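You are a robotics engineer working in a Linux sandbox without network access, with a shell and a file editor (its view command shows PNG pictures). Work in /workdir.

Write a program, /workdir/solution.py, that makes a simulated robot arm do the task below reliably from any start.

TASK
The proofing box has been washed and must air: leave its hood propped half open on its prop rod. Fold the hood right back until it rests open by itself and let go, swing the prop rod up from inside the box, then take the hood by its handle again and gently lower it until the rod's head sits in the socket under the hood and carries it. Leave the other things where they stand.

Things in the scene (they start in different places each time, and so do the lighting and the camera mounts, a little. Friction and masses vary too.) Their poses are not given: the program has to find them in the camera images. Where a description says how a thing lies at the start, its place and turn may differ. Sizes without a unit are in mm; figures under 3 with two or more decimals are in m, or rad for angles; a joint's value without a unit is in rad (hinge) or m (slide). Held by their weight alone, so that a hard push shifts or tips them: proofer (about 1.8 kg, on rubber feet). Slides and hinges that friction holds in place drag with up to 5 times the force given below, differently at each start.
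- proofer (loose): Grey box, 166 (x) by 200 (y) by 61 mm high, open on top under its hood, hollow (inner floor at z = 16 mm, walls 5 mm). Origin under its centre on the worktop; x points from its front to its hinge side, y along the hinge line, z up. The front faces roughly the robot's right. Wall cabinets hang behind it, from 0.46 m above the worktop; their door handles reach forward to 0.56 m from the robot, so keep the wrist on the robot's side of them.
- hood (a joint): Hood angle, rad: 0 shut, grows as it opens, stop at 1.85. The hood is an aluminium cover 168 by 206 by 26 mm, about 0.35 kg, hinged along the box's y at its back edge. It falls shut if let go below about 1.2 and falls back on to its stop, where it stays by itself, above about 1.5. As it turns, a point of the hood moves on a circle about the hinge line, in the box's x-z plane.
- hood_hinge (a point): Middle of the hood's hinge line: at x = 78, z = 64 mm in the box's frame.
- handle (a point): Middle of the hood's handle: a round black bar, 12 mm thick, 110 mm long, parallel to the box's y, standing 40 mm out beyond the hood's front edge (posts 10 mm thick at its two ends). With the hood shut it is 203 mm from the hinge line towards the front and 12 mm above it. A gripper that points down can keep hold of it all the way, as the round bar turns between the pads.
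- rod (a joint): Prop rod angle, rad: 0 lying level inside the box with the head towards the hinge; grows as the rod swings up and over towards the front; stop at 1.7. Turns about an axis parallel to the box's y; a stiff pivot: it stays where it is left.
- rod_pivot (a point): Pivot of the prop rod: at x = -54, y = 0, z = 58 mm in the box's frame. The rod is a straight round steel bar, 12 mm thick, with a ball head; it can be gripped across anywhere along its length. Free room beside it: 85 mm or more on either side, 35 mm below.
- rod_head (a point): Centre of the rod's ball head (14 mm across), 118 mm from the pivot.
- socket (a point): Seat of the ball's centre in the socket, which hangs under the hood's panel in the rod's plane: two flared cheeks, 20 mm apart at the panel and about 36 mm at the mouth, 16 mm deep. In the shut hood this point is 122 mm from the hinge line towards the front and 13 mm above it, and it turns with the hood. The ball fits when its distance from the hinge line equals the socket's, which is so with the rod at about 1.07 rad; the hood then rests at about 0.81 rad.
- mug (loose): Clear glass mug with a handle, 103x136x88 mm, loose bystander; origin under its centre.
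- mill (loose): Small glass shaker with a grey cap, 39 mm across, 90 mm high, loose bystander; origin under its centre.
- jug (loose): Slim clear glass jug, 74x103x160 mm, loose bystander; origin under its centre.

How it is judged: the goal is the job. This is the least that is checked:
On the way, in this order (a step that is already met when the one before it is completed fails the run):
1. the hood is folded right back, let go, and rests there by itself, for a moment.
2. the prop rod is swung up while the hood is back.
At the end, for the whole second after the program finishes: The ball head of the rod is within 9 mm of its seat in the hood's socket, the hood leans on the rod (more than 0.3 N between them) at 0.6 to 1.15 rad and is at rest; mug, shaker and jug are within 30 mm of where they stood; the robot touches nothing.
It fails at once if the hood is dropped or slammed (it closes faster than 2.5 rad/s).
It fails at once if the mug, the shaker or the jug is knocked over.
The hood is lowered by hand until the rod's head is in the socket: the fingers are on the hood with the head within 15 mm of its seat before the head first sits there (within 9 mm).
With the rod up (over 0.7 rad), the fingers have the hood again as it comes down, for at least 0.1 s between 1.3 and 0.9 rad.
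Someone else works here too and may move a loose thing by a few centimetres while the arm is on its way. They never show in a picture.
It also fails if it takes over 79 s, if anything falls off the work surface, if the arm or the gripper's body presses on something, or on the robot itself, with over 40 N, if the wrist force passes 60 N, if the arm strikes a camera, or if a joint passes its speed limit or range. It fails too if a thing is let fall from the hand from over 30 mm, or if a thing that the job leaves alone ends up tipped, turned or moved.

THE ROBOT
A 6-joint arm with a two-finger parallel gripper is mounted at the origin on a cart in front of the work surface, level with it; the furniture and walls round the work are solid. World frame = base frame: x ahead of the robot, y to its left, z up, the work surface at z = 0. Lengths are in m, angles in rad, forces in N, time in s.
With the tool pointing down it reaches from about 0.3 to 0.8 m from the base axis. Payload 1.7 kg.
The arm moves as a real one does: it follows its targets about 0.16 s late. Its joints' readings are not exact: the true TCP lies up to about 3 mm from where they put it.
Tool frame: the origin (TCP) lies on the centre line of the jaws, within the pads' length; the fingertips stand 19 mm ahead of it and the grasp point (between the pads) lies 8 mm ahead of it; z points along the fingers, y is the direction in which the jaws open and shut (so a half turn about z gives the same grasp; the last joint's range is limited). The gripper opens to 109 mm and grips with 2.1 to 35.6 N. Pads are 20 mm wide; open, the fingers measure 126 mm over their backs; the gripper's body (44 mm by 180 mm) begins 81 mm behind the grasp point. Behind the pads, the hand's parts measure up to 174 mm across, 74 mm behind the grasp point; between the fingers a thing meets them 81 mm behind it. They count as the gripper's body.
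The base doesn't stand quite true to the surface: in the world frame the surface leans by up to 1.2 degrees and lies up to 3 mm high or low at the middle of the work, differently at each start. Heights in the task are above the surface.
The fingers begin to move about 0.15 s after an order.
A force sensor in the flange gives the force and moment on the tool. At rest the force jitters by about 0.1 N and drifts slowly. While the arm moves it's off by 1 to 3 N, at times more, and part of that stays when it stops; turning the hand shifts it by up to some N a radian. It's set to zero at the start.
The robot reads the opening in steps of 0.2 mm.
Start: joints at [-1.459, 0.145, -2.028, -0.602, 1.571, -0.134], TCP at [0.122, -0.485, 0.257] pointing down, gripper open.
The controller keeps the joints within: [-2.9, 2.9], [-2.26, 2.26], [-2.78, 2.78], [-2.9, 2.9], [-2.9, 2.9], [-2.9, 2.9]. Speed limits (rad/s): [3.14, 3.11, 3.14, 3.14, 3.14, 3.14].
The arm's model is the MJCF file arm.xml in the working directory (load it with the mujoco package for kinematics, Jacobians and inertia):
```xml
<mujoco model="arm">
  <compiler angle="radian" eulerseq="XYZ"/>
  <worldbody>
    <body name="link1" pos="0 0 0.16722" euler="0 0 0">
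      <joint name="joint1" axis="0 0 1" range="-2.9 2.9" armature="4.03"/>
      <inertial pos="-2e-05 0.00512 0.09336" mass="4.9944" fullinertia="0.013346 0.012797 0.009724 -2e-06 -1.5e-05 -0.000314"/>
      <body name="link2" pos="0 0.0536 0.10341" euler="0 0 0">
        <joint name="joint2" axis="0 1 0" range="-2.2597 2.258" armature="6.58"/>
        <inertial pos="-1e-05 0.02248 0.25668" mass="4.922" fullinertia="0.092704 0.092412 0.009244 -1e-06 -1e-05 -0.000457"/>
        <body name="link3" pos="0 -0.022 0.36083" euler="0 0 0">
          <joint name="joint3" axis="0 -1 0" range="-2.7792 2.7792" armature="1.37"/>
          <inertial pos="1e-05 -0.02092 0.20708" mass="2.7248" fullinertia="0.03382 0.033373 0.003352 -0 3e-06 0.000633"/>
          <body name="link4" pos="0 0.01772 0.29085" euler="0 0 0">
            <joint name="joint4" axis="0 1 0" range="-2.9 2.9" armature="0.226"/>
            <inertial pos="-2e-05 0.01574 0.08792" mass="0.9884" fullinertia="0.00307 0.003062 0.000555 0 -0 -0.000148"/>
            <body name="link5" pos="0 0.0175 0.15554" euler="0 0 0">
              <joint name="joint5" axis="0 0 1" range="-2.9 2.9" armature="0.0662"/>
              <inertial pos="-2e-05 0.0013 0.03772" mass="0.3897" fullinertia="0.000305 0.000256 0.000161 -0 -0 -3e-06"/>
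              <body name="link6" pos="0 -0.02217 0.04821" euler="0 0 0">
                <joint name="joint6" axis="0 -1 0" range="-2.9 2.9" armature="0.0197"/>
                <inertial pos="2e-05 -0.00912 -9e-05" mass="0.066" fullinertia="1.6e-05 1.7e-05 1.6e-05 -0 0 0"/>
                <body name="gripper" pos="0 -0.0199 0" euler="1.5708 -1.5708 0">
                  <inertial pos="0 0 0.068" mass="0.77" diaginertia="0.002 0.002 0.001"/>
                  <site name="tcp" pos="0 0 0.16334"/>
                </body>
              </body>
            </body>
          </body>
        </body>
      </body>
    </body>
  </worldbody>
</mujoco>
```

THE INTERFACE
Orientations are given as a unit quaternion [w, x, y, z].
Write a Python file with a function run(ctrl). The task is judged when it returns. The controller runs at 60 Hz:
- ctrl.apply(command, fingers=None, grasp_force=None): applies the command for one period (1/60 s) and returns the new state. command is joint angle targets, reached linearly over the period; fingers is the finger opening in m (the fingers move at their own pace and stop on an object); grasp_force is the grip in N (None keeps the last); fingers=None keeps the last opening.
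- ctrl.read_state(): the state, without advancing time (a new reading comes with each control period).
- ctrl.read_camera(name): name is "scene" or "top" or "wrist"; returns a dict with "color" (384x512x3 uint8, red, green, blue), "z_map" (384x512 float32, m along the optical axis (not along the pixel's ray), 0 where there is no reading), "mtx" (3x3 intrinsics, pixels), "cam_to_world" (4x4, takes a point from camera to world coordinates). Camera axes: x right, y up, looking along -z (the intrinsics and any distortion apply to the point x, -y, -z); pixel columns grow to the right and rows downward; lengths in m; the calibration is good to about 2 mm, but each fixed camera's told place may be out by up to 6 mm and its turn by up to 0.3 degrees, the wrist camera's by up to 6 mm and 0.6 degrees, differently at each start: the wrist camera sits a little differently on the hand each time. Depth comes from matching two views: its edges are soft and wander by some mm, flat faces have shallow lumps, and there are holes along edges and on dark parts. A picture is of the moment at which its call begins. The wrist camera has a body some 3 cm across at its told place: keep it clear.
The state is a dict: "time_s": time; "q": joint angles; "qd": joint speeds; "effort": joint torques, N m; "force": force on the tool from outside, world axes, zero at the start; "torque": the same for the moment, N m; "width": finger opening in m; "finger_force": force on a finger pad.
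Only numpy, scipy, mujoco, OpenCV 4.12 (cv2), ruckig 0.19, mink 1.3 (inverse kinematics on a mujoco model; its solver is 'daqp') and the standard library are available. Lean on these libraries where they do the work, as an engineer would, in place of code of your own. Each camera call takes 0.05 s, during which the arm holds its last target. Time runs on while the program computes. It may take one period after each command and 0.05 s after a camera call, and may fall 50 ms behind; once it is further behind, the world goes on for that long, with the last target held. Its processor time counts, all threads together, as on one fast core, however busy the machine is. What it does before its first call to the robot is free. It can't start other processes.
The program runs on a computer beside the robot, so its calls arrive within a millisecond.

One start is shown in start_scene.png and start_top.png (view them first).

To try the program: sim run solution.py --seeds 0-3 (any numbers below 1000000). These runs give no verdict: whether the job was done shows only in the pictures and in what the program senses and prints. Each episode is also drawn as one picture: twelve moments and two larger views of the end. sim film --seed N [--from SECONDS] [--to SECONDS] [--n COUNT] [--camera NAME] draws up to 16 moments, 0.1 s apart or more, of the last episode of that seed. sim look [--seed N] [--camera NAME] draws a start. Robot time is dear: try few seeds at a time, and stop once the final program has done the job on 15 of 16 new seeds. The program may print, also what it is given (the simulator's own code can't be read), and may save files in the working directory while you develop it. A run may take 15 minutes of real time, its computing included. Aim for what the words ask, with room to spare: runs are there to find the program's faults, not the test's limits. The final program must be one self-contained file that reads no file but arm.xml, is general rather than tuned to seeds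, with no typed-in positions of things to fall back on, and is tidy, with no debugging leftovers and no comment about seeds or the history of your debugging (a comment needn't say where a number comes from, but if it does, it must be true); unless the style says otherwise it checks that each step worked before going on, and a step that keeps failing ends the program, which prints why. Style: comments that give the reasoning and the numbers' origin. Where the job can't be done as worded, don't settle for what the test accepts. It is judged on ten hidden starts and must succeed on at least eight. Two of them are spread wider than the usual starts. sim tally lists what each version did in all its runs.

View /workdir/start_scene.png

View /workdir/start_top.png

```bash
cd /workdir; ls -la; cat arm.xml; sim --help; nproc; python -V
```

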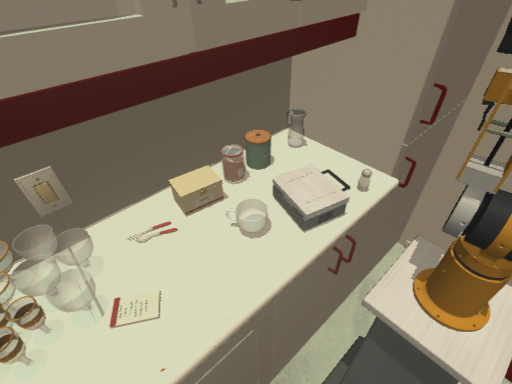

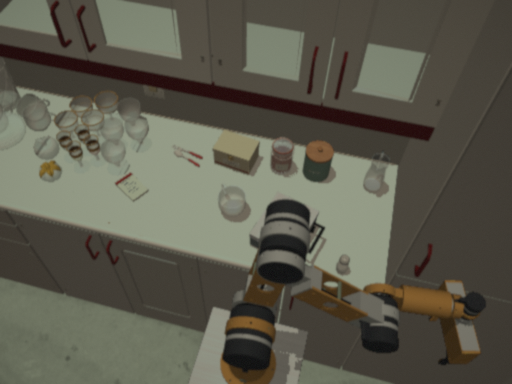

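```text
total 444
drwxr-xr-x  3 agent agent   4096 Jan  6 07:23 .
drwxr-xr-x 23 root  root    4096 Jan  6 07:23 ..
-rw-r--r--  1 agent agent   2083 Jan  1  1970 arm.xml
drwxr-xr-x  2 agent agent   4096 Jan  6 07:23 pics
-rw-r--r--  1 agent agent 205338 Jan  1  1970 start_scene.png
-rw-r--r--  1 agent agent 227710 Jan  1  1970 start_top.png
<mujoco model="arm">
  <compiler angle="radian" eulerseq="XYZ"/>
  <worldbody>
    <body name="link1" pos="0 0 0.16722" euler="0 0 0">
      <joint name="joint1" axis="0 0 1" range="-2.9 2.9" armature="4.03"/>
      <inertial pos="-2e-05 0.00512 0.09336" mass="4.9944" fullinertia="0.013346 0.012797 0.009724 -2e-06 -1.5e-05 -0.000314"/>
      <body name="link2" pos="0 0.0536 0.10341" euler="0 0 0">
        <joint name="joint2" axis="0 1 0" range="-2.2597 2.258" armature="6.58"/>
        <inertial pos="-1e-05 0.02248 0.25668" mass="4.922" fullinertia="0.092704 0.092412 0.009244 -1e-06 -1e-05 -0.000457"/>
        <body name="link3" pos="0 -0.022 0.36083" euler="0 0 0">
          <joint name="joint3" axis="0 -1 0" range="-2.7792 2.7792" armature="1.37"/>
          <inertial pos="1e-05 -0.02092 0.20708" mass="2.7248" fullinertia="0.03382 0.033373 0.003352 -0 3e-06 0.000633"/>
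          <body name="link4" pos="0 0.01772 0.29085" euler="0 0 0">
            <joint name="joint4" axis="0 1 0" range="-2.9 2.9" armature="0.226"/>
            <inertial pos="-2e-05 0.01574 0.08792" mass="0.9884" fullinertia="0.00307 0.003062 0.000555 0 -0 -0.000148"/>
            <body name="link5" pos="0 0.0175 0.15554" euler="0 0 0">
              <joint name="joint5" axis="0 0 1" range="-2.9 2.9" armature="0.0662"/>
              <inertial pos="-2e-05 0.0013 0.03772" mass="0.3897" fullinertia="0.000305 0.000256 0.000161 -0 -0 -3e-06"/>
              <body name="link6" pos="0 -0.02217 0.04821" euler="0 0 0">
                <joint name="joint6" axis="0 -1 0" range="-2.9 2.9" armature="0.0197"/>
                <inertial pos="2e-05 -0.00912 -9e-05" mass="0.066" fullinertia="1.6e-05 1.7e-05 1.6e-05 -0 0 0"/>
                <body name="gripper" pos="0 -0.0199 0" euler="1.5708 -1.5708 0">
                  <inertial pos="0 0 0.068" mass="0.77" diaginertia="0.002 0.002 0.001"/>
                  <site name="tcp" pos="0 0 0.16334"/>
                </body>
              </body>
            </body>
          </body>
        </body>
      </body>
    </body>
  </worldbody>
</mujoco>usage: sim [-h] {run,look,film,tally} ...

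positional arguments:
  {run,look,film,tally}

options:
  -h, --help            show this help message and exit
4
Python 3.13.15
```

```bash
cd /workdir; for c in run look film tally; do sim $c --help; done; ls pics; sim look --seed 1; sim look --seed 2 --camera wrist
```

```text
usage: sim run [-h] [--seeds SEEDS] [--film] program

positional arguments:
  program

options:
  -h, --help     show this help message and exit
  --seeds SEEDS
  --film
usage: sim look [-h] [--seed SEED] [--camera CAMERA]

options:
  -h, --help       show this help message and exit
  --seed SEED
  --camera CAMERA
usage: sim film [-h] [--seed SEED] [--from START] [--to STOP] [--n N]
                [--camera CAMERA]

options:
  -h, --help       show this help message and exit
  --seed SEED
  --from START
  --to STOP
  --n N
  --camera CAMERA
usage: sim tally [-h] [program]

positional arguments:
  program

options:
  -h, --help  show this help message and exit
picture: /workdir/pics/look_1.png
picture: /workdir/pics/look_2.png
```

View /workdir/pics/look_1.png

View /workdir/pics/look_2.png

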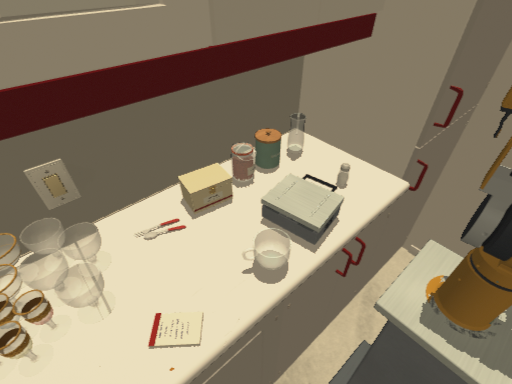

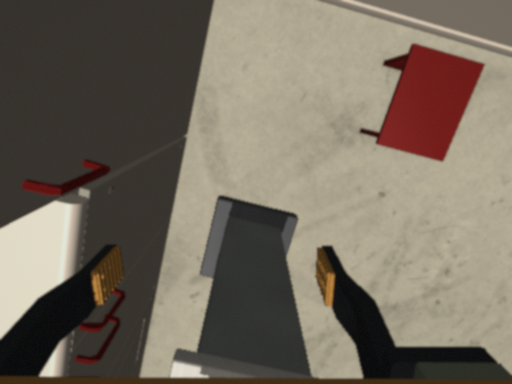

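```bash
cd /workdir; mkdir -p dev data; cat > dev/grab.py <<'E'
import pickle, numpy as np, os, glob
def run(ctrl):
    d={n:ctrl.read_camera(n) for n in ("scene","top","wrist")}
    d['s']=ctrl.read_state()
    k=len(glob.glob('/workdir/data/start_*.pkl'))
    import time
    name='/workdir/data/start_%d.pkl'%(int(abs(d['scene']['cam_to_world'][0,3])*1e7)%100000)
    pickle.dump(d,open(name,'wb'))
    np.set_printoptions(precision=4,suppress=True)
    print(name, d['s'])
    for n in ("scene","top","wrist"): print(n,d[n].keys(),d[n]['mtx'],d[n]['cam_to_world'],sep='\n')
E
time sim run dev/grab.py --seeds 0-3; ls data pics
```

```text
seed 0: ran (1.45 s)
  peaks (forces smoothed over 0.04 s; joint_speed as a share of its limit): {'wrist_N': 0.01, 'joint_speed': 0.0}
  printed:
    /workdir/data/start_37352.pkl {'time_s': 0.15, 'q': array([-1.459 ,  0.1456, -2.0291, -0.6019,  1.5708, -0.134 ]), 'qd': array([ 0.0001,  0.0015, -0.0032, -0.0015,  0.0002, -0.0017]), 'effort': array([ -0.0399, -17.1888,  13.1264,  -3.2094,  -0.0372,   0.0325]), 'force': array([-0.0282,  0.1165, -0.0954]), 'torque': array([-0.0072,  0.0033,  0.014 ]), 'finger_force': 0.0, 'width': 0.108721}
    scene
    dict_keys(['color', 'z_map', 'mtx', 'cam_to_world'])
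    [[281.6353   0.     255.9954]
     [  0.     281.6353 192.3853]
     [  0.       0.       1.    ]]
    [[-0.6996  0.4561 -0.5501  0.0637]
     [-0.714  -0.4768  0.5127  0.6008]
     [-0.0284  0.7514  0.6592  0.6832]
     [ 0.      0.      0.      1.    ]]
    top
    dict_keys(['color', 'z_map', 'mtx', 'cam_to_world'])
    [[489.0663   0.     247.5553]
     [  0.     489.0663 188.8954]
     [  0.       0.       1.    ]]
    [[ 0.2457  0.7775 -0.5789 -0.428 ]
     [-0.9693  0.1924 -0.153  -0.1175]
     [-0.0075  0.5987  0.8009  1.5082]
     [ 0.      0.      0.      1.    ]]
    wrist
    dict_keys(['color', 'z_map', 'mtx', 'cam_to_world'])
    [[322.0968   0.     251.2117]
     [  0.     322.0968 195.8344]
     [  0.       0.       1.    ]]
    [[-0.9699  0.2327  0.0721  0.1223]
     [-0.2436 -0.9258 -0.2891 -0.5698]
     [-0.0005 -0.2979  0.9546  0.3999]
     [ 0.      0.      0.      1.    ]]
seed 1: ran (1.45 s)
  peaks (forces smoothed over 0.04 s; joint_speed as a share of its limit): {'wrist_N': 0.08, 'joint_speed': 0.0}
  printed:
    /workdir/data/start_9612.pkl {'time_s': 0.15, 'q': array([-1.459 ,  0.1456, -2.0291, -0.6019,  1.5708, -0.134 ]), 'qd': array([ 0.0001, -0.0018, -0.002 , -0.001 ,  0.0011,  0.003 ]), 'effort': array([  0.2434, -25.286 ,  17.8267,  -3.1377,   0.0502,   0.0197]), 'force': array([ 0.1194, -0.0106,  0.0166]), 'torque': array([ 0.0124, -0.0004,  0.0003]), 'finger_force': 0.0, 'width': 0.108721}
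    scene
    dict_keys(['color', 'z_map', 'mtx', 'cam_to_world'])
    [[281.6353   0.     255.9954]
     [  0.     281.6353 192.3853]
     [  0.       0.       1.    ]]
    [[-0.6608  0.4995 -0.5602  0.091 ]
     [-0.7505 -0.4326  0.4995  0.6275]
     [ 0.0072  0.7505  0.6608  0.6857]
     [ 0.      0.      0.      1.    ]]
    top
    dict_keys(['color', 'z_map', 'mtx', 'cam_to_world'])
    [[489.0663   0.     247.5553]
     [  0.     489.0663 188.8954]
     [  0.       0.       1.    ]]
    [[ 0.2257  0.8022 -0.5527 -0.4037]
     [-0.974   0.1755 -0.1429 -0.1098]
     [-0.0177  0.5707  0.821   1.5204]
     [ 0.      0.      0.      1.    ]]
    wrist
    dict_keys(['color', 'z_map', 'mtx', 'cam_to_world'])
    [[322.0968   0.     251.2117]
     [  0.     322.0968 195.8344]
     [  0.       0.       1.    ]]
    [[-0.9699  0.2327  0.0721  0.1223]
     [-0.2436 -0.9258 -0.289  -0.5698]
     [-0.0005 -0.2979  0.9546  0.3999]
     [ 0.      0.      0.      1.    ]]
seed 2: ran (1.45 s)
  peaks (forces smoothed over 0.04 s; joint_speed as a share of its limit): {'wrist_N': 0.01, 'joint_speed': 0.0}
  printed:
    /workdir/data/start_64200.pkl {'time_s': 0.15, 'q': array([-1.459 ,  0.1456, -2.0291, -0.6019,  1.5708, -0.134 ]), 'qd': array([-0.0012,  0.0013, -0.0007,  0.001 ,  0.0014,  0.0007]), 'effort': array([ -0.152 , -17.1209,  13.112 ,  -3.1584,  -0.0297,  -0.024 ]), 'force': array([-0.0861,  0.0353,  0.0478]), 'torque': array([0.0014, 0.0023, 0.0007]), 'finger_force': 0.0, 'width': 0.108721}
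    scene
    dict_keys(['color', 'z_map', 'mtx', 'cam_to_world'])
    [[281.6353   0.     255.9954]
     [  0.     281.6353 192.3853]
     [  0.       0.       1.    ]]
    [[-0.6717  0.4838 -0.561   0.0564]
     [-0.7407 -0.4509  0.4981  0.5986]
     [-0.012   0.7501  0.6612  0.6877]
     [ 0.      0.      0.      1.    ]]
    top
    dict_keys(['color', 'z_map', 'mtx', 'cam_to_world'])
    [[489.0663   0.     247.5553]
     [  0.     489.0663 188.8954]
     [  0.       0.       1.    ]]
    [[ 0.225   0.7865 -0.5751 -0.4478]
     [-0.9739  0.1627 -0.1585 -0.1402]
     [-0.0311  0.5957  0.8026  1.5244]
     [ 0.      0.      0.      1.    ]]
    wrist
    dict_keys(['color', 'z_map', 'mtx', 'cam_to_world'])
    [[322.0968   0.     251.2117]
     [  0.     322.0968 195.8344]
     [  0.       0.       1.    ]]
    [[-0.9699  0.2327  0.0721  0.1223]
     [-0.2436 -0.9258 -0.2891 -0.5698]
     [-0.0005 -0.2979  0.9546  0.3999]
     [ 0.      0.      0.      1.    ]]
seed 3: ran (1.45 s)
  peaks (forces smoothed over 0.04 s; joint_speed as a share of its limit): {'wrist_N': 0.02, 'joint_speed': 0.0}
  printed:
    /workdir/data/start_48384.pkl {'time_s': 0.15, 'q': array([-1.459 ,  0.1456, -2.0291, -0.6019,  1.5708, -0.134 ]), 'qd': array([ 0.0007,  0.0017, -0.0003, -0.0002,  0.0038,  0.0019]), 'effort': array([ -0.3867, -17.3397,  13.0235,  -3.1641,  -0.1119,  -0.0506]), 'force': array([ 0.067 , -0.0881, -0.1457]), 'torque': array([-0.006 ,  0.0093,  0.0094]), 'finger_force': 0.0, 'width': 0.108721}
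    scene
    dict_keys(['color', 'z_map', 'mtx', 'cam_to_world'])
    [[281.6353   0.     255.9954]
     [  0.     281.6353 192.3853]
     [  0.       0.       1.    ]]
    [[-0.6527  0.4903 -0.5775  0.0548]
     [-0.7576 -0.4213  0.4986  0.6158]
     [ 0.0012  0.763   0.6464  0.6779]
     [ 0.      0.      0.      1.    ]]
    top
    dict_keys(['color', 'z_map', 'mtx', 'cam_to_world'])
    [[489.0663   0.     247.5553]
     [  0.     489.0663 188.8954]
     [  0.       0.       1.    ]]
    [[ 0.2486  0.7734 -0.5831 -0.4573]
     [-0.9686  0.195  -0.1543 -0.1281]
     [-0.0056  0.6032  0.7976  1.5028]
     [ 0.      0.      0.      1.    ]]
    wrist
    dict_keys(['color', 'z_map', 'mtx', 'cam_to_world'])
    [[322.0968   0.     251.2117]
     [  0.     322.0968 195.8344]
     [  0.       0.       1.    ]]
    [[-0.9699  0.2327  0.0721  0.1223]
     [-0.2436 -0.9258 -0.2891 -0.5698]
     [-0.0005 -0.2979  0.9546  0.3999]
     [ 0.      0.      0.      1.    ]]
4 run
data:
start_37352.pkl
start_48384.pkl
start_64200.pkl
start_9612.pkl

pics:
look_1.png
look_2.png

real	0m11.424s
user	0m0.046s
sys	0m0.033s
```

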